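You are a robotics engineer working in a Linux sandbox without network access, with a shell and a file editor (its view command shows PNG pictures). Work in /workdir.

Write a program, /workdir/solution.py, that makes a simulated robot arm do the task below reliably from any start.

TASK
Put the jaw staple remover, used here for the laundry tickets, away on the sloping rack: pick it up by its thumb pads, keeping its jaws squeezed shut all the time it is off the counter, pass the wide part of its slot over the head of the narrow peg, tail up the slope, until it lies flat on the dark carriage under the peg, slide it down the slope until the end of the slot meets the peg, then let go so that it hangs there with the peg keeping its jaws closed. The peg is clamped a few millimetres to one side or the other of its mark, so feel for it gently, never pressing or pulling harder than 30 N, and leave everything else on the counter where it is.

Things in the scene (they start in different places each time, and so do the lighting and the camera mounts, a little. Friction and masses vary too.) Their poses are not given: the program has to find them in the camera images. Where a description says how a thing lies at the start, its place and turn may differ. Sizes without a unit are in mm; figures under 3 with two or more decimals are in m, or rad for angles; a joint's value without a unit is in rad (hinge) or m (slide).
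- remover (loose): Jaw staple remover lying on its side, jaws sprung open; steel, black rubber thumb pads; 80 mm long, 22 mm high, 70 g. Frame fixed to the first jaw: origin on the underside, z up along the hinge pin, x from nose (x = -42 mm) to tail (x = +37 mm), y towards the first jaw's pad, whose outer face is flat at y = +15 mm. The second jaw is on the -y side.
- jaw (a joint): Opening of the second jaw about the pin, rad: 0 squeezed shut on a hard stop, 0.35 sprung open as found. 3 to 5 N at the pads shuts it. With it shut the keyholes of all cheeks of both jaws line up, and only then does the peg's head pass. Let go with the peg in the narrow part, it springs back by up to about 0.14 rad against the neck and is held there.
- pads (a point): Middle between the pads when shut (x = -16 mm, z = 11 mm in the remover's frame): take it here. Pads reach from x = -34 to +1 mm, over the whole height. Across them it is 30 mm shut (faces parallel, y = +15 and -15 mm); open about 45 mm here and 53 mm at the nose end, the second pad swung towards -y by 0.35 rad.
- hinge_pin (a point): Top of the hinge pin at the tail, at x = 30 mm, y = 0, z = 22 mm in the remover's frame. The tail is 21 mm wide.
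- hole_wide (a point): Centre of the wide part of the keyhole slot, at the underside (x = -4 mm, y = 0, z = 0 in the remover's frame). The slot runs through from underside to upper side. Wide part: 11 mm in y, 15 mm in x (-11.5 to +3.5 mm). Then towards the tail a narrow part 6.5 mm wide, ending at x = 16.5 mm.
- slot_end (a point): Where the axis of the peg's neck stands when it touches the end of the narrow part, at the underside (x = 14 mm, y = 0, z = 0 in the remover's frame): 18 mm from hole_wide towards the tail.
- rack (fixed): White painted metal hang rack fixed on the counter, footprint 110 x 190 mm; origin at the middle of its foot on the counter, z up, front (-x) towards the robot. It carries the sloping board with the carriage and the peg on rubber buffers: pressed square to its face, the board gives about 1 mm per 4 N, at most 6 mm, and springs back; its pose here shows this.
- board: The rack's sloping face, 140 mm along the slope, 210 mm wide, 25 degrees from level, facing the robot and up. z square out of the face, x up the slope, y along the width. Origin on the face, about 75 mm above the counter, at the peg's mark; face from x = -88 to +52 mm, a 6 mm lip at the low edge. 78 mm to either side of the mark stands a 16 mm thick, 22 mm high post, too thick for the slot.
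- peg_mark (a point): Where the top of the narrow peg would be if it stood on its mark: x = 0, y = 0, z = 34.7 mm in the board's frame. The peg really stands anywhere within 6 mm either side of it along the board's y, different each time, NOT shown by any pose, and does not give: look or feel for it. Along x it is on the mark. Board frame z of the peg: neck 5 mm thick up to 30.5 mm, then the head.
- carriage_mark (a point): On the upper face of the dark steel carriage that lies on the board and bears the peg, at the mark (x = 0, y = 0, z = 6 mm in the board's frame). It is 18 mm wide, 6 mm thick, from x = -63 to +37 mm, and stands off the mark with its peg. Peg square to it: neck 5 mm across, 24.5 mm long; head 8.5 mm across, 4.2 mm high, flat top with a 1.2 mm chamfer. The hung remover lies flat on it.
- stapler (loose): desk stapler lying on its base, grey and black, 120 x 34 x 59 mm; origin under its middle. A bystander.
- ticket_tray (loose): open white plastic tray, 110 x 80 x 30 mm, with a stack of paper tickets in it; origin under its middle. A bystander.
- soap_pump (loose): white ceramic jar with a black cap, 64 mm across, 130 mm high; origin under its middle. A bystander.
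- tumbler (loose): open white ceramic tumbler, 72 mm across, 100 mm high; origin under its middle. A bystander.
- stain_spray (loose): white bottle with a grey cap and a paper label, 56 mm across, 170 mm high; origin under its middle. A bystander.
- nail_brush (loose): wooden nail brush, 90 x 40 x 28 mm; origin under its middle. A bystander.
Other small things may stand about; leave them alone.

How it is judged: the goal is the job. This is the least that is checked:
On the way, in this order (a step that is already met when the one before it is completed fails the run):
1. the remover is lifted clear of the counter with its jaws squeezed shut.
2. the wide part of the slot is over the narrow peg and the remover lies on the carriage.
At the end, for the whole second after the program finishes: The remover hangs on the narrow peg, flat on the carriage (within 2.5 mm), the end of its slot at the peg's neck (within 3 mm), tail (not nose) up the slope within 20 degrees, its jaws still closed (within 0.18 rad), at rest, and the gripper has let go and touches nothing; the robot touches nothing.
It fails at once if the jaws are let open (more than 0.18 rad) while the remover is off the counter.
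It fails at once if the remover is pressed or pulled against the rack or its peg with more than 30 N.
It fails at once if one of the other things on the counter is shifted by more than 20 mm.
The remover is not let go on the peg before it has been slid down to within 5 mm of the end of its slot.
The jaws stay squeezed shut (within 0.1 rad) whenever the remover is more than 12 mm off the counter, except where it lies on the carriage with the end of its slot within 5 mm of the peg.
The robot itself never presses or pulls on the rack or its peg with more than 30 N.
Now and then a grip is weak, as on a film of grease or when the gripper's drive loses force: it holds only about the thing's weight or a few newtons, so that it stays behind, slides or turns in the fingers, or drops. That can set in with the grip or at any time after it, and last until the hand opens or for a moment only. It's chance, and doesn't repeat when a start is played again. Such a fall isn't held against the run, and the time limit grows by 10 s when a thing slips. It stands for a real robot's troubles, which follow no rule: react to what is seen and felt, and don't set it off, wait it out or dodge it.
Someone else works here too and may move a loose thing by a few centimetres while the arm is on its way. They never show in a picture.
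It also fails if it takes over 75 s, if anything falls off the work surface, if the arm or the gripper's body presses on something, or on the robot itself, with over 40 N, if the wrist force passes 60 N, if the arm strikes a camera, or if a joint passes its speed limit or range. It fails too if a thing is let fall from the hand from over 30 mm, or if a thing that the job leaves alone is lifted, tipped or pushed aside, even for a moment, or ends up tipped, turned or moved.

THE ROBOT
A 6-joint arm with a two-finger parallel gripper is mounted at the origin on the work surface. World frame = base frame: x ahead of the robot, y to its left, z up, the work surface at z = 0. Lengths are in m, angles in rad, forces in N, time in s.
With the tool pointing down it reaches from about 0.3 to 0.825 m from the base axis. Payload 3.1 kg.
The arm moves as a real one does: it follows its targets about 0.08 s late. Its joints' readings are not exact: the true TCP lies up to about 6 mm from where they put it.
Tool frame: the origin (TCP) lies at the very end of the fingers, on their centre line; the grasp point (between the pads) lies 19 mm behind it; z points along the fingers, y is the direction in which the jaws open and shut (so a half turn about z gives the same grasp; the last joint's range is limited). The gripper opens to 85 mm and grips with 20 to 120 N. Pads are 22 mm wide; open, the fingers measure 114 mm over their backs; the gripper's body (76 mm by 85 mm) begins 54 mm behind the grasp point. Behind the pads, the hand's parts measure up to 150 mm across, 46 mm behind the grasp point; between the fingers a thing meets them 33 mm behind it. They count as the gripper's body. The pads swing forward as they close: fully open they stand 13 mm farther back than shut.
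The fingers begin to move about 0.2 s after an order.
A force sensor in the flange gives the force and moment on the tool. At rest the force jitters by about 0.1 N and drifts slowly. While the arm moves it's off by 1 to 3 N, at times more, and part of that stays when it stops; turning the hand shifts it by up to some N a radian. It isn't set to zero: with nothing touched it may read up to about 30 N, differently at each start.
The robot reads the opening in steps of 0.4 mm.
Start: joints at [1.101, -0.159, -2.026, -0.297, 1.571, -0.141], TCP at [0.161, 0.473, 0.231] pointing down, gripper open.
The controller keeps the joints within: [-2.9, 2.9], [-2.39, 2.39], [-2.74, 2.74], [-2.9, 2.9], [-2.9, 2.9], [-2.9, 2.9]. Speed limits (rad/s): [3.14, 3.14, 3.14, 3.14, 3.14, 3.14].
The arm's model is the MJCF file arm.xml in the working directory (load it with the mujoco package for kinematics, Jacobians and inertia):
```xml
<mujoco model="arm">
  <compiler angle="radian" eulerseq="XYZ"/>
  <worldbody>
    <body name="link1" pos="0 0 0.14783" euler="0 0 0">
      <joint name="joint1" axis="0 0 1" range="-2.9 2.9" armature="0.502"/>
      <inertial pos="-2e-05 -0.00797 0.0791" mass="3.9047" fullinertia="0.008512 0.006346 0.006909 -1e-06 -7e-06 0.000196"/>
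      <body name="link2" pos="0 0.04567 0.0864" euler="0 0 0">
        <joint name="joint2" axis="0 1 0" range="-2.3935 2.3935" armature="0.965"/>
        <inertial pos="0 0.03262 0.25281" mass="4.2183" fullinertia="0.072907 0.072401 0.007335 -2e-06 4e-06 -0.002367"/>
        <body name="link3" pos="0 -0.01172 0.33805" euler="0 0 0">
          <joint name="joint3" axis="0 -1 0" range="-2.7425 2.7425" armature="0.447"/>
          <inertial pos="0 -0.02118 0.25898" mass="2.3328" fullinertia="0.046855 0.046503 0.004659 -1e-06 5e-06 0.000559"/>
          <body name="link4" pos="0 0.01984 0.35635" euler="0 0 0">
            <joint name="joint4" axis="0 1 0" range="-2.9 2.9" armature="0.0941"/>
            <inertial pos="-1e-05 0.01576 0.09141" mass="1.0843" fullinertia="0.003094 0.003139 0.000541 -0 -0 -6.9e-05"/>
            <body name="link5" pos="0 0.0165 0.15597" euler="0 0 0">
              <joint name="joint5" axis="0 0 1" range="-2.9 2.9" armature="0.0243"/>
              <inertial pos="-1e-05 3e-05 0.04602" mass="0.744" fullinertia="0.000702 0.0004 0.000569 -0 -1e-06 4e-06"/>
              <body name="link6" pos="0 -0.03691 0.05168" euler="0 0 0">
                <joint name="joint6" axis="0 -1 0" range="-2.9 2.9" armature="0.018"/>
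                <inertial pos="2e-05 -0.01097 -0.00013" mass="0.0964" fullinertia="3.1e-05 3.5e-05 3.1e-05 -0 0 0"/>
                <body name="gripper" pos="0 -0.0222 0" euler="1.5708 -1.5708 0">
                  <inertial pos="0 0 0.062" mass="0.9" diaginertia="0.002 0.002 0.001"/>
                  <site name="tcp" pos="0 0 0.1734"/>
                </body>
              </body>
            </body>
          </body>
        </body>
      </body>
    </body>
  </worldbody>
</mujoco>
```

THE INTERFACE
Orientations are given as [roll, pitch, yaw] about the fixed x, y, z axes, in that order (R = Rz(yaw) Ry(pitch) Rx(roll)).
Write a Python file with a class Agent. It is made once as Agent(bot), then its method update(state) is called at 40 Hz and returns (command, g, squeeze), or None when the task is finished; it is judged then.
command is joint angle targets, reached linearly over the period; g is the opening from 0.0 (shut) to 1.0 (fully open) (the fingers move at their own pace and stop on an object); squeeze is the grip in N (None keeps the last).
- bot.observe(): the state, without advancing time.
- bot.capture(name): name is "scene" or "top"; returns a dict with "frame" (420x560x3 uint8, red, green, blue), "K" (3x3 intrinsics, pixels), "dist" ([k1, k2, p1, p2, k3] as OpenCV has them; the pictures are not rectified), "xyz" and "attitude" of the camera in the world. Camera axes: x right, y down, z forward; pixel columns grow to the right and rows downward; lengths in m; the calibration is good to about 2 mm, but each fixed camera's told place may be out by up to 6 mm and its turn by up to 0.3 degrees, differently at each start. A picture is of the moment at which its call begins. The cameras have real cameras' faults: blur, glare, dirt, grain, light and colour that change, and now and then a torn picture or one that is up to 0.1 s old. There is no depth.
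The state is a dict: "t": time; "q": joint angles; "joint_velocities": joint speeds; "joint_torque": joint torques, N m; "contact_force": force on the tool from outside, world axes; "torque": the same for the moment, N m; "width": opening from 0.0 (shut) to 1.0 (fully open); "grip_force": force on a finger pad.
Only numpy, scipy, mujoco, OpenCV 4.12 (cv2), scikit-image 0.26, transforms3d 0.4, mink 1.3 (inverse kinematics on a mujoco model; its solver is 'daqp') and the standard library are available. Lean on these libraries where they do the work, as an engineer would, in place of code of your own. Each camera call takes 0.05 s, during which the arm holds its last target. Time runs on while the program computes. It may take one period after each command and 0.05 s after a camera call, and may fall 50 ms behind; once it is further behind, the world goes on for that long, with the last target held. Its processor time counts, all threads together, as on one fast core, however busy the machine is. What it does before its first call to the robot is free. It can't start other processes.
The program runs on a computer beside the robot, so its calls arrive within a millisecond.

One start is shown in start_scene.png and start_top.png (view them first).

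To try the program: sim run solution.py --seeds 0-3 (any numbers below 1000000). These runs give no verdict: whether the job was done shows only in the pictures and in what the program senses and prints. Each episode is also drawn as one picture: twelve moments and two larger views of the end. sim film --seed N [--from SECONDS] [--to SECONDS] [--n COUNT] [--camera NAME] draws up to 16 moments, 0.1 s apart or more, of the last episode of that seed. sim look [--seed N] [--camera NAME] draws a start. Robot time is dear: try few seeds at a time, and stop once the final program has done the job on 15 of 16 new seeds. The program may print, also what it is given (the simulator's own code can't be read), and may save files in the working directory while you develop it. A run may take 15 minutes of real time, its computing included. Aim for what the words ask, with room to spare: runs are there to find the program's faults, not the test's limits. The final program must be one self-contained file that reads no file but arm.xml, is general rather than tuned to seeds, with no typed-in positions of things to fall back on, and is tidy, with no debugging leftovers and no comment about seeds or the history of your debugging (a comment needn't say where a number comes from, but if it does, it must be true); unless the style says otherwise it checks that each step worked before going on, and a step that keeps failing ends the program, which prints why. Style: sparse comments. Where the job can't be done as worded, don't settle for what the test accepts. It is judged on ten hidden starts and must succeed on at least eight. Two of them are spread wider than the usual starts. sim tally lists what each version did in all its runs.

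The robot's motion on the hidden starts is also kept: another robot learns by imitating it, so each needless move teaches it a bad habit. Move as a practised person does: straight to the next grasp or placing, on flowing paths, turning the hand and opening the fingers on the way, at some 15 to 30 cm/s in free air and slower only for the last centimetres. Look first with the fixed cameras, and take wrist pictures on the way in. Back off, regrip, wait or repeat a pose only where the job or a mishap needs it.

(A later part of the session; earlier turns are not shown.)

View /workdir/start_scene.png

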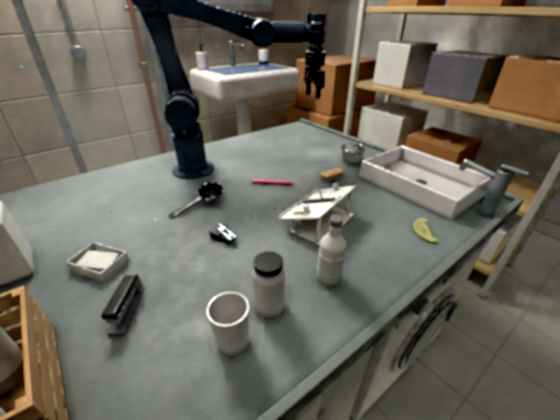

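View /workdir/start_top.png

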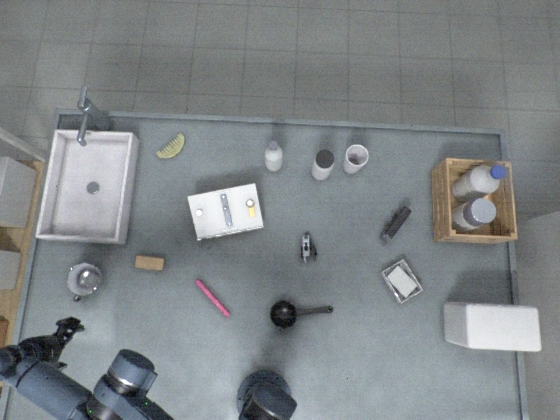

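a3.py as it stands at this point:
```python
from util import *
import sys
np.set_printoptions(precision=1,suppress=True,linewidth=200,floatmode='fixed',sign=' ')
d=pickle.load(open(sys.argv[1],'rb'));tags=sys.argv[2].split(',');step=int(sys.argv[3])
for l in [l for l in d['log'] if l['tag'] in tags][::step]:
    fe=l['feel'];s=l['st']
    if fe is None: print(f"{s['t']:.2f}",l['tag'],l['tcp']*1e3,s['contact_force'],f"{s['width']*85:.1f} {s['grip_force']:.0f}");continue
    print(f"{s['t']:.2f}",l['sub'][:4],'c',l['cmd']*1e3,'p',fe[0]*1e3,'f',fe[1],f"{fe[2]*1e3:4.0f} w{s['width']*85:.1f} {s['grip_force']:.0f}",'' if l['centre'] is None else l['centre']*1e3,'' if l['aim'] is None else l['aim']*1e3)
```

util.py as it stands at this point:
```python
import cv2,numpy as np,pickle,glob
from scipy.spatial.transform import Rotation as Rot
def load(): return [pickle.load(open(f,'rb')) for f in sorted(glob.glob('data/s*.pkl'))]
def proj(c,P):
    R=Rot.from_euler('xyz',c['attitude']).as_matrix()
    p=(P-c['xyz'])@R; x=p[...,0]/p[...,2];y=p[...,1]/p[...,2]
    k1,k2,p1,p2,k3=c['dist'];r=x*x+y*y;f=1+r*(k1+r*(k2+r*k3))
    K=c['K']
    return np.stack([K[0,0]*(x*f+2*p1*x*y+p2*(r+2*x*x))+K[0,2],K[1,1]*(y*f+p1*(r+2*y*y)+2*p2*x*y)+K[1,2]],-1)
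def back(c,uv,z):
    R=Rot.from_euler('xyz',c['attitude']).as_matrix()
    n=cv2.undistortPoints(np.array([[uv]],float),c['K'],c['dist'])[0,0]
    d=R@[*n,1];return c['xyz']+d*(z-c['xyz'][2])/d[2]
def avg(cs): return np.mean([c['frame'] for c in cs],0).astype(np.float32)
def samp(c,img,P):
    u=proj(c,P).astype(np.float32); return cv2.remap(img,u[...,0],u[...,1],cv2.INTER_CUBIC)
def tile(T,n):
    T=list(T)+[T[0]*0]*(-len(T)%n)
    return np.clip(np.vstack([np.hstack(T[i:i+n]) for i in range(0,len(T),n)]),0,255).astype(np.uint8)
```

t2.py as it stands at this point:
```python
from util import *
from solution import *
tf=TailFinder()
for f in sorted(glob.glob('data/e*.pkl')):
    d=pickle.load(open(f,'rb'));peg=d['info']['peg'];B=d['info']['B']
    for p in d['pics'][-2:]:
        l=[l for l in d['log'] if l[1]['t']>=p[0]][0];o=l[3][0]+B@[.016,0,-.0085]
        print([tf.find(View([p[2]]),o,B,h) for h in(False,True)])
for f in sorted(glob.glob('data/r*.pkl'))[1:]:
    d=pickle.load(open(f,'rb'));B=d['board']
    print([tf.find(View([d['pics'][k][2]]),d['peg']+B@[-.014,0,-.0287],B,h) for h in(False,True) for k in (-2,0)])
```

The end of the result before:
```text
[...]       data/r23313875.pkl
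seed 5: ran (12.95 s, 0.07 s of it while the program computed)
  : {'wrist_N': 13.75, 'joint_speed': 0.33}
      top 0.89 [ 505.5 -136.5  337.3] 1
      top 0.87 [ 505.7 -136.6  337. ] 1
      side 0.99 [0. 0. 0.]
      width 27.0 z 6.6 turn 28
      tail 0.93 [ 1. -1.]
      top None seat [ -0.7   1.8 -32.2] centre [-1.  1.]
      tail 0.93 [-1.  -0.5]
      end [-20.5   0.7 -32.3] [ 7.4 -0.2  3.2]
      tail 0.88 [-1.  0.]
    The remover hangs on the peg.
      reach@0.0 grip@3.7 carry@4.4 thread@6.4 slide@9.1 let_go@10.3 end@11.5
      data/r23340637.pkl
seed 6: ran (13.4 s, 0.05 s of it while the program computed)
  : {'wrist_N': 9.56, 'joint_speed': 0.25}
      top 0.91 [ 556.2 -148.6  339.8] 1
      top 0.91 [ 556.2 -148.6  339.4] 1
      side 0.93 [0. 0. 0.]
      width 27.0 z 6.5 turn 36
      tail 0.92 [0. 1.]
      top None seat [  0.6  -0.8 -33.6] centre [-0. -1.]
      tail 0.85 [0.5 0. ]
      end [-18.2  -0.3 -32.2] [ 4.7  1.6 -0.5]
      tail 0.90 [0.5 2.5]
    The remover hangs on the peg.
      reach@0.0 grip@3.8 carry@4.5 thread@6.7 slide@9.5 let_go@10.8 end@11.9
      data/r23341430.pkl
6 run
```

```bash
cd /workdir; python a3.py data/r23311098.pkl thread,slide 3;  python a3.py data/r23316164.pkl thread,slide,let_go 3; python a3.py data/r23341430.pkl slide,let_go 2; cat > v5.py <<'E'
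from util import *
import sys
T=[]
for f in sorted(glob.glob('data/r*.pkl'))[-int(sys.argv[1]):]:
    d=pickle.load(open(f,'rb'));B=d['board'];g=np.arange(-.07,.07,.0005);x,y=np.meshgrid(g,g)
    c=d['pics'][-2][2];a=samp(c,c['frame'][...,::-1].copy(),np.stack([-y-.015,-x,0*x-.0067],-1)@B.T+d['peg'])
    c=d['pics'][-1][2];u=proj(c,d['peg']).astype(int);b=cv2.resize(c['frame'][u[1]-24:u[1]+24,u[0]-28:u[0]+28,::-1],None,fx=5,fy=5,interpolation=cv2.INTER_CUBIC)
    a=np.vstack([a[:280,:280],b]);cv2.putText(a,f[6:14],(3,15),0,.5,(0,0,255));T.append(a)
cv2.imwrite('z.png',tile(T,6))
E
python v5.py 6
```

View /workdir/z.png

```text
7.09 line c [-0.0  0.0 17.4] p [-5.5  4.9 18.7] f [-1.5  0.5 -1.0]  -69 w27.4 38  
7.17 line c [-0.0  0.0 15.5] p [-3.9  3.8 16.4] f [-1.6  0.3 -0.9]  -79 w27.4 38  
7.24 line c [-0.0  0.0 13.6] p [-2.4  3.4 15.1] f [-1.5  0.4 -0.7]  -72 w27.4 38  
7.37 sink c [-1.4 -5.7 12.4] p [-1.5  2.8 13.4] f [-0.2  0.2  0.7]   -5 w27.4 38 [-2.5 -7.0] 
7.44 sink c [-1.8 -7.4 11.1] p [-0.6 -3.5 13.2] f [-0.0 -0.0  0.6]   17 w27.4 38 [-2.5 -7.0] 
7.52 sink c [-2.2 -7.0  9.8] p [ -1.1 -10.5  11.7] f [-0.0 -0.1  0.7]    4 w27.4 38 [-2.5 -7.0] 
7.59 sink c [-2.4 -7.2  8.7] p [ -1.7 -12.6  10.2] f [-0.0 -0.6 -0.3]   -5 w27.4 38 [ -2.5 -14.7] 
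7.67 sink c [-2.5 -8.6  7.5] p [-2.4 -8.6  9.0] f [-0.1  0.1  0.1]  -11 w27.4 38 [ -2.5 -14.7] 
7.74 sink c [ -2.4 -10.8   6.2] p [-3.3 -5.6  7.5] f [-0.1  0.3  0.8]   -7 w27.4 38 [ -2.5 -14.7] 
7.82 sink c [ -2.2 -13.0   4.9] p [-3.6 -6.8  6.0] f [-0.2 -0.0  0.8]  -11 w27.4 38 [ -2.5 -14.7] 
7.89 sink c [ -2.0 -14.5   3.6] p [ -3.1 -10.9   5.0] f [ 0.0  0.0 -0.4]    3 w27.4 38 [ -2.5 -14.7] 
7.97 sink c [ -2.0 -15.0   2.4] p [ -2.6 -13.4   3.7] f [ 0.0 -0.0 -0.1]    1 w27.4 38 [ -2.5 -14.7] 
8.04 sink c [ -2.0 -15.0   1.1] p [ -2.3 -15.1   2.5] f [ 0.0 -0.0  0.4]    7 w27.4 38 [ -2.5 -14.7] 
8.12 sink c [ -2.0 -14.8  -0.2] p [ -2.2 -16.1   1.3] f [-0.0 -0.0  0.7]    2 w27.4 38 [ -2.5 -14.7] 
8.19 sink c [ -2.0 -14.4  -1.5] p [ -2.1 -16.2  -0.0] f [ 0.0  0.1  0.1]    2 w27.4 38 [ -2.5 -14.7] 
8.27 sink c [ -2.1 -14.0  -2.7] p [ -2.1 -16.3  -1.3] f [ 0.0 -0.0  0.1]    5 w27.4 38 [ -2.5 -14.7] 
8.34 sink c [ -2.1 -13.6  -4.0] p [ -2.0 -16.3  -2.5] f [-0.0  0.0  0.2]  -13 w27.4 38 [ -2.5 -14.7] 
8.42 sink c [ -2.2 -13.2  -5.1] p [ -2.0 -16.3  -3.7] f [-0.9 -0.3  2.4]    1 w27.4 38 [ -2.5 -14.7] 
8.49 sear c [ -2.2 -12.0  -5.5] p [ -1.7 -16.1  -4.5] f [-2.0 -0.5  4.7]    8 w27.4 39 [ -2.5 -14.7] [-1.0 -6.5]
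8.57 sear c [ -2.1 -10.2  -5.6] p [ -1.6 -16.0  -5.0] f [-2.8 -0.3  6.6]    0 w27.4 39 [ -2.5 -14.7] [-1.0 -6.5]
8.64 sear c [-2.1 -9.0 -5.7] p [ -1.4 -15.5  -5.2] f [-1.6 -2.6  6.4]  -26 w27.4 38 [ -2.5 -14.7] [-1.0 -6.5]
8.72 sear c [-2.1 -8.4 -5.9] p [ -0.9 -13.2  -4.9] f [-0.6 -2.1  5.2]  -30 w27.4 38 [ -2.5 -14.7] [-1.0 -6.5]
8.79 sear c [-2.1 -7.8 -6.2] p [ -0.9 -11.7  -5.1] f [ 0.2 -2.1  4.7]  -29 w27.4 38 [ -2.5 -14.7] [-1.0 -6.5]
8.87 sink c [-1.2 -9.5 -7.0] p [-2.0 -8.8 -6.3] f [-0.2 -0.0  0.6]   -5 w27.4 38 [-1.3 -9.5] [-1.0 -6.5]
8.94 sink c [ -1.0 -10.5  -7.6] p [-2.1 -7.0 -7.2] f [-0.9 -2.1  0.7]  -46 w27.4 38 [-1.3 -9.5] [-1.0 -6.5]
9.02 sink c [ -1.0 -11.3  -8.6] p [-1.8 -7.5 -7.9] f [-0.1  0.0 -0.6]  -11 w27.4 38 [-1.3 -9.5] [-1.0 -6.5]
9.09 sink c [ -0.9 -11.7 -10.2] p [-1.7 -8.0 -8.8] f [ 0.0  0.1 -0.1]  -11 w27.4 38 [-1.3 -9.5] [-1.0 -6.5]
9.17 sink c [ -0.9 -11.9 -12.2] p [ -1.5  -9.0 -10.2] f [-0.1  0.0  0.4]  -16 w27.4 38 [-1.3 -9.5] [-1.0 -6.5]
9.24 sink c [ -0.9 -11.9 -14.5] p [ -1.3  -9.9 -12.0] f [-0.0  0.0  0.2]   -1 w27.4 38 [-1.3 -9.5] [-1.0 -6.5]
9.32 sink c [ -0.9 -11.7 -16.7] p [ -1.2 -10.6 -14.2] f [-0.0 -0.1  0.1]    8 w27.4 38 [-1.3 -9.5] [-1.0 -6.5]
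9.39 sink c [ -0.9 -11.4 -19.0] p [ -1.2 -10.8 -16.4] f [-0.0  0.3  0.1]    6 w27.4 38 [-1.3 -9.5] [-1.0 -6.5]
9.47 sink c [ -0.9 -11.1 -21.2] p [ -1.1 -10.8 -18.6] f [-0.0  0.3  0.1]    1 w27.4 38 [-1.3 -9.5] [-1.0 -6.5]
9.54 sink c [ -0.9 -10.7 -23.5] p [ -1.0 -11.0 -20.9] f [-0.0  0.1  0.2]    8 w27.4 38 [-1.3 -9.5] [-1.0 -6.5]
9.62 sink c [ -1.0 -10.4 -25.7] p [ -0.6 -10.4 -22.9] f [-0.1  0.4  2.3]   18 w27.4 39 [-1.3 -9.5] [-1.0 -6.5]
9.69 sink c [ -1.1 -10.4 -27.7] p [ -0.8  -9.6 -25.3] f [-0.1  0.1  0.0]   -2 w27.4 38 [-1.3 -9.5] [-1.0 -6.5]
9.77 sink c [ -1.1 -10.4 -29.0] p [ -1.1  -9.6 -27.4] f [ 0.0  0.4  1.0]    3 w27.4 38 [-1.3 -9.5] [-1.0 -6.5]
9.84 sink c [ -1.1 -10.4 -30.1] p [ -1.0  -9.7 -28.9] f [-0.0  0.6  0.7]    6 w27.4 39 [-1.3 -9.5] [-1.0 -6.5]
9.92 sink c [ -1.1 -10.0 -31.0] p [ -1.0 -10.3 -30.0] f [-0.0  0.0  0.2]   -4 w27.4 38 [-1.3 -8.7] [-1.0 -6.5]
9.99 sink c [ -1.1  -9.5 -31.9] p [ -1.0 -10.7 -30.8] f [-0.0  0.1 -0.1]   -4 w27.4 38 [-1.3 -8.7] [-1.0 -6.5]
10.07 sink c [ -1.1  -9.0 -32.8] p [ -0.9 -11.0 -31.7] f [-0.0 -0.0 -0.1]   -5 w27.4 38 [-1.3 -8.7] [-1.0 -6.5]
10.14 sink c [ -1.1  -8.4 -33.5] p [ -0.9 -11.0 -32.4] f [-1.1  0.0  2.8]  -17 w27.4 39 [-1.3 -8.7] [-1.0 -6.5]
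10.22 pull c [ -2.4  -8.0 -33.4] p [ -0.8 -10.9 -33.0] f [-0.9 -1.3  3.3]  -25 w27.4 39  
10.29 pull c [ -3.8  -7.6 -33.4] p [ -0.5 -10.8 -32.7] f [-1.4 -0.2  2.4]  -12 w27.4 39  
10.37 pull c [ -5.1  -7.3 -33.7] p [  0.1 -10.3 -32.1] f [ 0.1 -0.1  0.6]  -15 w27.4 38  
10.44 pull c [ -6.5  -7.1 -33.9] p [ -1.3  -9.4 -32.2] f [ 0.5 -0.2  2.0]   -0 w27.4 38  
10.52 pull c [ -7.8  -7.1 -34.1] p [ -3.1  -8.8 -32.5] f [ 1.3 -0.5  2.6]   19 w27.4 39  
10.59 pull c [ -9.2  -7.1 -34.1] p [ -4.9  -8.1 -32.7] f [ 1.8 -0.3  2.9]   19 w27.4 39  
10.67 pull c [-10.5  -7.2 -34.1] p [ -6.6  -7.8 -32.8] f [ 3.1 -0.7  3.6]    4 w27.4 39  
10.74 pull c [-11.9  -7.4 -33.9] p [ -8.3  -8.2 -33.0] f [ 2.6 -0.3  4.3]   20 w27.4 39  
10.82 pull c [-13.2  -7.4 -33.6] p [-10.2  -8.1 -33.2] f [ 2.8 -0.3  5.1]   25 w27.4 39  
10.89 pull c [-14.6  -7.4 -33.3] p [-12.0  -7.9 -33.3] f [ 3.2 -0.4  5.5]   31 w27.4 39  
10.97 pull c [-15.5  -7.4 -32.8] p [-13.7  -7.8 -33.5] f [ 3.4 -0.4  6.3]   30 w27.4 39  
11.04 pull c [-16.3  -7.5 -32.3] p [-15.1  -7.7 -33.6] f [ 3.7 -0.3  6.6]   48 w27.4 39  
11.12 pull c [-17.0  -7.5 -31.7] p [-16.3  -7.6 -33.7] f [ 4.0 -0.4  7.1]   31 w27.4 39  
11.19 pull c [-17.8  -7.5 -31.1] p [-17.6  -7.5 -33.7] f [ 4.0 -0.4  7.3]   41 w27.4 39  
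11.27 pull c [-18.3  -7.7 -30.7] p [-18.4  -7.4 -33.3] f [ 6.4 -0.7  4.5]   22 w27.4 38  
6.12 line c [-0.0  0.0 17.4] p [-1.6  3.5 21.1] f [-2.1  0.5 -1.9]  -85 w27.8 39  
6.20 line c [-0.0  0.0 15.5] p [-1.1  2.9 18.1] f [-2.1  0.5 -2.3]  -87 w27.8 39  
6.28 line c [-0.0  0.0 13.6] p [-0.6  2.9 16.4] f [-2.1  0.6 -2.0]  -86 w27.8 39  
6.40 sink c [-2.9  1.5 12.4] p [-0.7  2.6 14.1] f [-0.2 -0.0 -0.0]   -2 w27.8 39 [-4.0  3.0] 
6.47 sink c [-4.0  1.6 11.1] p [  0.1   2.4  14.2] f [ 0.1 -0.0  0.6]  -18 w27.8 39 [-4.0  3.0] 
6.55 sink c [-5.1  1.7  9.8] p [-0.2  2.3 13.2] f [ 0.2  0.1  0.0]  -17 w27.8 39 [-4.0  3.0] 
6.62 sink c [-5.9  1.9  8.5] p [-1.7  2.1 11.7] f [-0.1  0.0  0.6]   -4 w27.8 39 [-4.0  3.0] 
6.70 sink c [-6.1  2.1  7.3] p [-3.6  1.7  9.7] f [-0.1  0.0 -0.4]  -10 w27.8 39 [-4.0  3.0] 
6.78 sink c [-6.1  2.4  6.0] p [-4.5  1.7  8.1] f [ 0.1  0.1 -0.2]    6 w27.8 39 [-4.0  3.0] 
6.85 sink c [-5.8  2.8  4.7] p [-5.6  1.6  6.3] f [-0.1  0.1  0.5]   -0 w27.8 39 [-4.0  3.0] 
6.92 sink c [-5.2  3.1  3.4] p [-6.8  1.4  4.3] f [ 0.0  0.0  0.6]  -10 w27.8 39 [-4.0  3.0] 
7.00 sink c [-4.1  3.5  2.2] p [-8.2  1.7  2.1] f [-0.2 -0.1  0.3]   -2 w27.8 39 [-4.0  3.0] 
7.08 sink c [-3.1  3.6  0.9] p [-7.2  2.5  0.9] f [-0.0  0.1 -0.0]  -19 w27.8 39 [-4.0  3.0] 
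7.15 sink c [-2.7  3.6 -0.4] p [-5.1  3.0  0.3] f [-0.1 -0.0  0.8]  -13 w27.8 39 [-4.0  3.0] 
7.22 sink c [-2.6  3.6 -1.3] p [-3.9  2.8 -0.6] f [-0.8 -0.7  2.0]  -28 w27.8 39 [-4.0  3.0] 
7.30 sink c [-2.7  3.7 -2.2] p [-3.1  2.2 -1.4] f [-0.7 -0.7  2.4]  -21 w27.8 39 [-4.0  3.0] 
7.38 sink c [-3.0  3.5 -3.5] p [-2.9  1.7 -2.3] f [-0.1 -0.6  0.7]  -16 w27.8 39 [-4.0  0.7] 
7.45 sink c [-3.2  3.2 -4.8] p [-3.0  1.7 -3.5] f [ 0.0 -0.5  0.4]  -18 w27.8 39 [-4.0  0.6] 
7.53 sink c [-3.4  2.7 -6.5] p [-3.2  1.7 -4.7] f [-0.1 -0.9  1.1]  -14 w27.8 39 [-4.0  0.6] 
7.60 sink c [-3.5  2.5 -8.7] p [-3.2  1.6 -6.2] f [-0.1 -0.2  1.0]  -16 w27.8 39 [-4.0  0.6] 
7.67 sink c [ -3.6   2.2 -11.0] p [-3.5  1.9 -8.4] f [ 0.0 -0.0  0.0]  -12 w27.8 39 [-4.0  0.6] 
7.75 sear c [ -3.8   1.4 -12.1] p [ -3.3   2.1 -10.1] f [-2.2 -0.9  4.9]  -17 w27.8 39 [-4.0  0.6] [-4.0  0.5]
7.83 sear c [ -4.3  -0.6 -12.1] p [ -3.3   2.1 -11.1] f [-2.5 -1.7  7.2]  -34 w27.8 40 [-4.0  0.6] [-4.0  0.5]
7.90 sear c [ -4.8  -2.5 -12.2] p [ -2.9   2.1 -10.9] f [-3.3 -0.7  6.2]  -34 w27.8 39 [-4.0  0.6] [-3.5 -0.5]
7.97 sear c [ -5.2  -4.5 -12.3] p [ -2.4   2.3 -10.4] f [-2.8 -1.0  5.7]  -28 w27.8 39 [-4.0  0.6] [-3.5 -0.5]
8.05 sear c [ -5.7  -5.9 -12.5] p [ -2.2   2.1 -10.3] f [-0.6  2.9  5.7]   11 w27.8 38 [-4.0  0.6] [-3.5 -0.5]
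8.12 sink c [ -3.8   0.0 -13.4] p [ -4.1  -1.2 -11.9] f [-0.2 -0.5  0.7]   -0 w27.8 39 [-3.8 -0.1] [-3.5 -0.5]
8.20 sink c [ -4.7   1.7 -13.9] p [ -4.0  -2.3 -13.0] f [ 0.4  1.5  1.1]    6 w27.8 39 [-6.6 -0.1] [-3.5 -0.5]
8.28 sink c [ -5.2   2.0 -16.2] p [ -5.2  -1.0 -14.2] f [-0.1  0.1  0.6]   -7 w27.8 39 [-6.6 -0.1] [-3.5 -0.5]
8.35 sink c [ -5.3   2.0 -18.4] p [ -6.4   0.4 -16.5] f [-0.0  0.1  0.5]   -3 w27.8 39 [-6.6 -0.1] [-3.5 -0.5]
8.43 sink c [ -5.2   1.7 -20.7] p [ -7.3   1.4 -19.3] f [-0.1  0.1 -0.1]    8 w27.8 39 [-6.6 -0.1] [-3.5 -0.5]
8.50 sink c [ -5.2   1.3 -22.8] p [ -6.7   1.7 -21.1] f [-0.1 -0.4  0.2]   -8 w27.8 39 [-6.6 -0.1] [-3.5 -0.5]
8.57 sink c [ -5.2   0.9 -24.4] p [ -6.2   1.6 -22.9] f [ 0.0 -0.1 -0.3]  -16 w27.8 39 [-6.6 -0.1] [-3.5 -0.5]
8.65 sink c [ -5.2   0.5 -25.7] p [ -6.0   1.7 -24.4] f [-0.0 -0.3  0.5]  -13 w27.8 39 [-6.6 -0.1] [-3.5 -0.5]
8.72 sink c [ -5.3   0.0 -26.7] p [ -6.0   1.7 -25.6] f [ 0.1  0.1 -0.4]   -9 w27.8 40 [-6.6 -0.1] [-3.5 -0.5]
8.80 sink c [ -5.4  -0.4 -27.6] p [ -6.1   1.8 -26.6] f [ 0.0  0.1  0.1]    3 w27.8 39 [-6.6 -0.1] [-3.5 -0.5]
8.88 sink c [ -5.5  -0.8 -28.5] p [ -6.0   1.4 -27.4] f [-0.1  0.1  0.1]    4 w27.8 39 [-6.6 -0.1] [-3.5 -0.5]
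8.95 sink c [ -5.6  -1.0 -29.4] p [ -5.8   0.6 -28.2] f [-0.4  0.5  0.8]   -3 w27.8 40 [-6.6 -0.1] [-3.5 -0.5]
9.03 pull c [ -6.2  -1.1 -29.8] p [ -5.7   0.5 -28.7] f [-1.2 -0.4  3.4]  -13 w27.8 40  
9.10 pull c [ -7.5  -1.2 -29.6] p [ -5.7   0.5 -29.0] f [-2.0  0.0  3.8]  -10 w27.8 40  
9.18 pull c [ -8.9  -1.2 -29.7] p [ -5.0   0.3 -28.5] f [-0.9  0.4  1.5]   -5 w27.8 40  
9.25 pull c [-10.2  -1.2 -30.1] p [ -5.0  -0.2 -28.1] f [ 0.4  0.3  0.7]   -6 w27.8 40  
9.32 pull c [-11.6  -1.2 -30.4] p [ -6.5  -0.6 -28.4] f [ 0.9  0.2  2.0]  -17 w27.8 40  
9.40 pull c [-12.9  -1.1 -30.4] p [ -8.3  -0.9 -28.7] f [ 1.4  0.3  3.5]  -18 w27.8 40  
9.47 pull c [-14.3  -1.1 -30.2] p [-10.0  -1.2 -28.9] f [ 1.9  0.3  4.3]  -19 w27.8 40  
9.55 pull c [-15.4  -0.9 -29.9] p [-11.6  -1.4 -29.1] f [ 5.6  1.0  4.2]  -26 w27.8 40  
9.62 pull c [-15.2   0.0 -29.8] p [-12.0  -1.5 -28.7] f [ 10.3   2.2   3.8]  -18 w27.8 40  
9.70 pull c [-14.5   1.1 -29.8] p [-12.0  -1.5 -28.7] f [ 9.9  2.2  3.4]   -4 w27.8 40  
9.78 pull c [-13.9   2.1 -29.7] p [-12.0  -1.5 -28.7] f [ 9.9  1.8  3.3]   14 w27.8 39  
9.85 pull c [-13.2   3.0 -29.6] p [-12.1  -1.5 -28.7] f [ 9.4  1.8  3.6]   28 w27.8 39  
9.93 pull c [-13.3   3.5 -29.5] p [-12.0  -1.5 -29.0] f [ 7.0  1.1  4.2]   49 w27.8 39  
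10.00 pull c [-13.7   3.9 -29.3] p [-12.0  -1.5 -29.1] f [ 7.0  1.0  4.5]   59 w27.8 39  
10.07 pull c [-14.1   5.1 -29.1] p [-12.0  -1.5 -29.0] f [ 7.0  1.0  4.2]   55 w27.8 39  
10.15 pull c [-14.5   6.6 -28.9] p [-12.0  -1.5 -29.1] f [ 7.0  1.5  4.3]   54 w27.8 39  
10.22 pull c [-14.8   8.0 -28.7] p [-12.0  -1.4 -29.0] f [ 7.4  0.8  4.0]   67 w27.8 39  
10.30 pull c [-14.8   9.4 -28.6] p [-12.0  -1.4 -28.9] f [ 8.3  0.9  3.2]   43 w27.8 39  
10.38 pull c [-14.4  10.5 -28.6] p [-12.0  -1.3 -28.8] f [ 8.4 -0.3  3.9]   44 w27.8 39  
10.45 pull c [-14.7  10.5 -28.4] p [-12.0  -1.1 -28.9] f [ 7.0 -2.2  4.1]   16 w27.8 39  
10.53 pull c [-15.9  10.7 -28.1] p [-12.8  -0.1 -29.2] f [ 3.2 -0.0  5.0]    5 w27.8 39  
10.60 pull c [-17.2  10.3 -27.8] p [-13.0   0.4 -29.2] f [ 1.8 -1.8  5.5]  -13 w27.8 39  
10.68 pull c [-18.6   9.1 -27.4] p [-14.4   1.3 -29.4] f [ 4.2 -3.7  5.9]  -47 w27.8 40  
10.75 pull c [-19.9   8.0 -26.8] p [-16.8   1.5 -29.9] f [ 4.1 -1.5  6.8]  -37 w27.8 40  
10.82 pull c [-20.9   7.9 -26.2] p [-18.8   1.5 -29.7] f [ 3.2  0.1  6.9]   -8 w27.8 40  
10.90 pull c [-21.6   7.9 -25.7] p [-20.4   1.4 -29.5] f [ 2.8 -0.2  6.1]   -7 w27.8 40  
10.97 pull c [-22.4   7.9 -25.3] p [-21.7   1.6 -29.3] f [ 2.5 -0.2  5.3]  -12 w27.8 40  
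11.05 pull c [-23.1   7.8 -25.1] p [-22.9   1.9 -29.0] f [ 1.8 -1.0  4.2]   -5 w27.8 40  
11.12 pull c [-23.8   6.7 -25.2] p [-23.8   2.3 -28.4] f [ 3.9 -2.3  1.7]  -34 w27.8 40  
11.20 open c [-22.9   5.8 -25.5] p [-23.8   2.3 -27.5] f [ 6.4 -2.8 -0.9]  -50 w27.8 40  
11.32 open c [-22.9   5.8 -25.5] p [-23.9   2.4 -27.3] f [ 7.3 -3.1 -1.4]  -49 w27.8 40  
11.40 open c [-22.9   5.8 -25.5] p [-23.8   2.4 -27.3] f [ 7.3 -3.2 -1.7]  -58 w27.8 40  
11.47 open c [-22.9   5.8 -25.5] p [-23.8   2.6 -27.2] f [ 9.8 -1.4 -2.7]    5 w30.0 9  
11.55 open c [-22.9   5.8 -25.5] p [-25.2   4.5 -27.8] f [-0.2 -0.1  0.5]   -6 w41.1 0  
11.62 open c [-22.9   5.8 -25.5] p [-25.2   6.2 -27.4] f [ 0.3  0.2 -0.2]   -2 w52.1 0  
11.70 foll c [-22.9   5.8 -23.2] p [-25.0   6.5 -27.1] f [ 0.4  0.1  0.2]   -8 w55.9 0  
11.78 foll c [-22.9   5.8 -16.5] p [-23.8   6.8 -24.6] f [ 0.4  0.1  0.1]   13 w55.9 0  
11.85 foll c [-22.9   5.8  -5.4] p [-23.5   6.9 -18.6] f [ 0.4  0.0 -0.5]  -10 w55.9 0  
11.93 foll c [-22.9   5.8   8.8] p [-23.3   6.9  -8.4] f [ 0.3  0.0 -0.0]   -2 w55.9 0  
12.00 foll c [-22.9   5.8  20.9] p [-22.6   7.2   5.7] f [ 0.3  0.1  0.6]   -5 w55.9 0  
12.07 foll c [-22.9   5.8  30.6] p [-21.8   7.4  19.1] f [ 0.4  0.1  0.0]   -4 w55.9 0  
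12.15 foll c [-22.9   5.8  37.7] p [-21.6   7.5  29.6] f [ 0.3  0.1  0.3]    2 w55.9 0  
12.22 foll c [-22.9   5.8  42.3] p [-21.6   7.5  37.5] f [ 0.3  0.1  0.2]   -7 w55.9 0  
12.30 foll c [-22.9   5.8  44.3] p [-21.7   7.2  42.6] f [ 0.3  0.1  0.8]   -6 w55.9 0  
9.50 pull c [ -0.3  -1.5 -34.6] p [  0.6  -0.8 -33.6] f [-1.5  0.2  4.1]   16 w27.0 40  
9.55 pull c [ -1.2  -1.5 -34.4] p [  0.6  -0.8 -34.0] f [-1.0  0.3  4.7]   22 w27.0 40  
9.60 pull c [ -2.1  -1.5 -34.3] p [  0.7  -0.8 -33.8] f [-1.6  0.1  3.8]   19 w27.0 40  
9.65 pull c [ -3.0  -1.5 -34.3] p [  1.2  -0.9 -33.4] f [-0.9 -0.0  2.4]   24 w27.0 40  
9.70 pull c [ -3.9  -1.5 -34.4] p [  1.3  -0.9 -33.1] f [ 0.6 -0.2  1.5]   12 w27.0 40  
9.75 pull c [ -4.8  -1.5 -34.5] p [  0.4  -0.7 -33.2] f [ 0.8 -0.3  2.0]   21 w27.0 40  
9.80 pull c [ -5.7  -1.5 -34.5] p [ -1.0  -0.7 -33.4] f [ 1.0  0.1  2.7]   26 w27.0 40  
9.85 pull c [ -6.6  -1.5 -34.5] p [ -2.3  -0.9 -33.5] f [ 1.4  0.1  3.0]   19 w27.0 40  
9.90 pull c [ -7.5  -1.5 -34.5] p [ -3.5  -1.0 -33.7] f [ 1.7  0.1  3.9]   18 w27.0 40  
9.95 pull c [ -8.4  -1.5 -34.4] p [ -4.9  -1.2 -33.9] f [ 1.9  0.2  4.2]    9 w27.0 40  
10.00 pull c [ -9.2  -1.5 -34.3] p [ -5.9  -1.2 -34.0] f [ 4.7 -0.0  3.7]   10 w27.0 40  
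10.05 pull c [-10.0  -1.5 -34.0] p [ -6.8  -0.5 -34.0] f [ 3.7  0.1  5.9]   31 w27.0 40  
10.10 pull c [-10.9  -1.5 -33.6] p [ -8.4   0.0 -34.5] f [ 2.8 -0.0  7.3]   24 w27.0 40  
10.15 pull c [-11.8  -1.5 -33.2] p [ -9.6   0.0 -34.6] f [ 3.2  0.1  8.0]   30 w27.0 40  
10.20 pull c [-12.7  -1.5 -32.7] p [-10.8  -0.0 -34.7] f [ 3.1 -0.1  7.7]   34 w27.0 40  
10.25 pull c [-13.4  -1.5 -32.3] p [-12.0  -0.1 -34.5] f [ 3.0 -0.0  6.7]   48 w27.0 40  
10.30 pull c [-13.9  -1.5 -32.0] p [-13.2  -0.1 -34.3] f [ 2.9  0.0  6.2]   40 w27.0 40  
10.35 pull c [-14.4  -1.5 -31.7] p [-14.1  -0.1 -34.1] f [ 2.7  0.0  5.6]   30 w27.0 40  
10.40 pull c [-14.9  -1.5 -31.4] p [-14.9  -0.1 -34.0] f [ 2.4  0.0  5.5]   18 w27.0 40  
10.45 pull c [-15.4  -1.5 -31.3] p [-15.6  -0.1 -33.8] f [ 2.2  0.0  4.3]   14 w27.0 40  
10.50 pull c [-15.9  -1.5 -31.2] p [-16.3  -0.1 -33.5] f [ 2.0  0.2  3.6]   34 w27.0 40  
10.55 pull c [-16.4  -1.4 -31.2] p [-17.0  -0.2 -33.3] f [ 1.9  0.6  2.7]   40 w27.0 40  
10.60 pull c [-16.9  -1.2 -31.3] p [-17.5  -0.3 -33.1] f [ 1.7  0.8  2.3]   40 w27.0 40  
10.65 pull c [-17.4  -0.9 -31.4] p [-17.9  -0.3 -32.9] f [ 1.4  0.9  1.9]   47 w27.0 40  
10.70 pull c [-17.9  -0.6 -31.6] p [-18.1  -0.3 -32.7] f [ 2.7  1.1  1.2]   41 w27.0 40  
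10.75 pull c [-18.3  -0.2 -31.8] p [-18.1  -0.3 -32.4] f [ 3.7  1.3  0.4]   34 w27.0 39  
10.80 open c [-17.4  -0.0 -32.0] p [-18.2  -0.3 -32.2] f [ 4.7  1.6 -0.5]   52 w27.0 39  
10.90 open c [-17.4  -0.0 -32.0] p [-18.2  -0.4 -32.0] f [ 4.6  2.0 -0.8]   64 w27.0 39  
10.95 open c [-17.4  -0.0 -32.0] p [-18.2  -0.4 -32.0] f [ 4.8  2.0 -1.0]   62 w27.0 39  
11.00 open c [-17.4  -0.0 -32.0] p [-18.2  -0.3 -32.0] f [ 4.8  2.0 -0.7]   64 w27.0 39  
11.05 open c [-17.4  -0.0 -32.0] p [-18.2  -0.4 -32.0] f [ 4.7  2.0 -0.7]   58 w27.0 39  
11.10 open c [-17.4  -0.0 -32.0] p [-18.3  -1.0 -32.0] f [ 2.2  0.4  0.7]    1 w33.1 1  
11.15 open c [-17.4  -0.0 -32.0] p [-18.9  -1.5 -32.4] f [ 0.0  0.2  0.3]    7 w40.3 0  
11.20 open c [-17.4  -0.0 -32.0] p [-18.8  -2.9 -32.0] f [ 0.4 -0.4  1.1]   20 w47.5 0  
11.25 foll c [-17.4  -0.0 -31.7] p [-19.1  -3.1 -32.3] f [ 0.3 -0.1  0.6]   26 w54.8 0  
11.30 foll c [-17.4  -0.0 -29.8] p [-18.8  -3.0 -32.1] f [ 0.4  0.0  1.2]   17 w55.9 0  
11.35 foll c [-17.4  -0.0 -25.8] p [-18.6  -3.1 -31.6] f [ 0.2 -0.0  0.3]   14 w55.9 0  
11.40 foll c [-17.4  -0.0 -19.8] p [-17.7  -3.2 -28.9] f [ 0.3 -0.0  0.3]   -3 w55.9 0  
11.45 foll c [-17.4  -0.0 -11.9] p [-17.4  -3.0 -24.6] f [ 0.5  0.2 -0.2]   -0 w55.9 0  
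11.50 foll c [-17.4  -0.0  -2.3] p [-17.4  -2.7 -18.4] f [ 0.4  0.0 -0.4]   16 w55.9 0  
11.55 foll c [-17.4  -0.0   6.6] p [-17.3  -2.3 -10.1] f [ 0.3  0.1 -0.0]    1 w55.9 0  
11.60 foll c [-17.4  -0.0  14.4] p [-16.6  -1.8  -0.5] f [ 0.4  0.1  0.7]   -2 w55.9 0  
11.65 foll c [-17.4  -0.0  21.1] p [-15.9  -1.6   8.7] f [ 0.3  0.0  1.1]    5 w55.9 0  
11.70 foll c [-17.4  -0.0  26.7] p [-15.6  -1.5  16.6] f [ 0.3  0.0  1.0]   -3 w55.9 0  
11.75 foll c [-17.4  -0.0  31.2] p [-15.5  -1.4  23.3] f [ 0.3  0.1  1.0]    1 w55.9 0  
11.80 foll c [-17.4  -0.0  34.5] p [-15.4  -1.4  28.9] f [ 0.2  0.0  1.3]   -6 w55.9 0  
11.85 foll c [-17.4  -0.0  36.8] p [-15.5  -1.3  33.2] f [ 0.3  0.1  0.8]    1 w55.9 0  
11.90 foll c [-17.4  -0.0  37.8] p [-15.6  -1.0  36.3] f [ 0.3  0.1  1.4]  -13 w55.9 0
```

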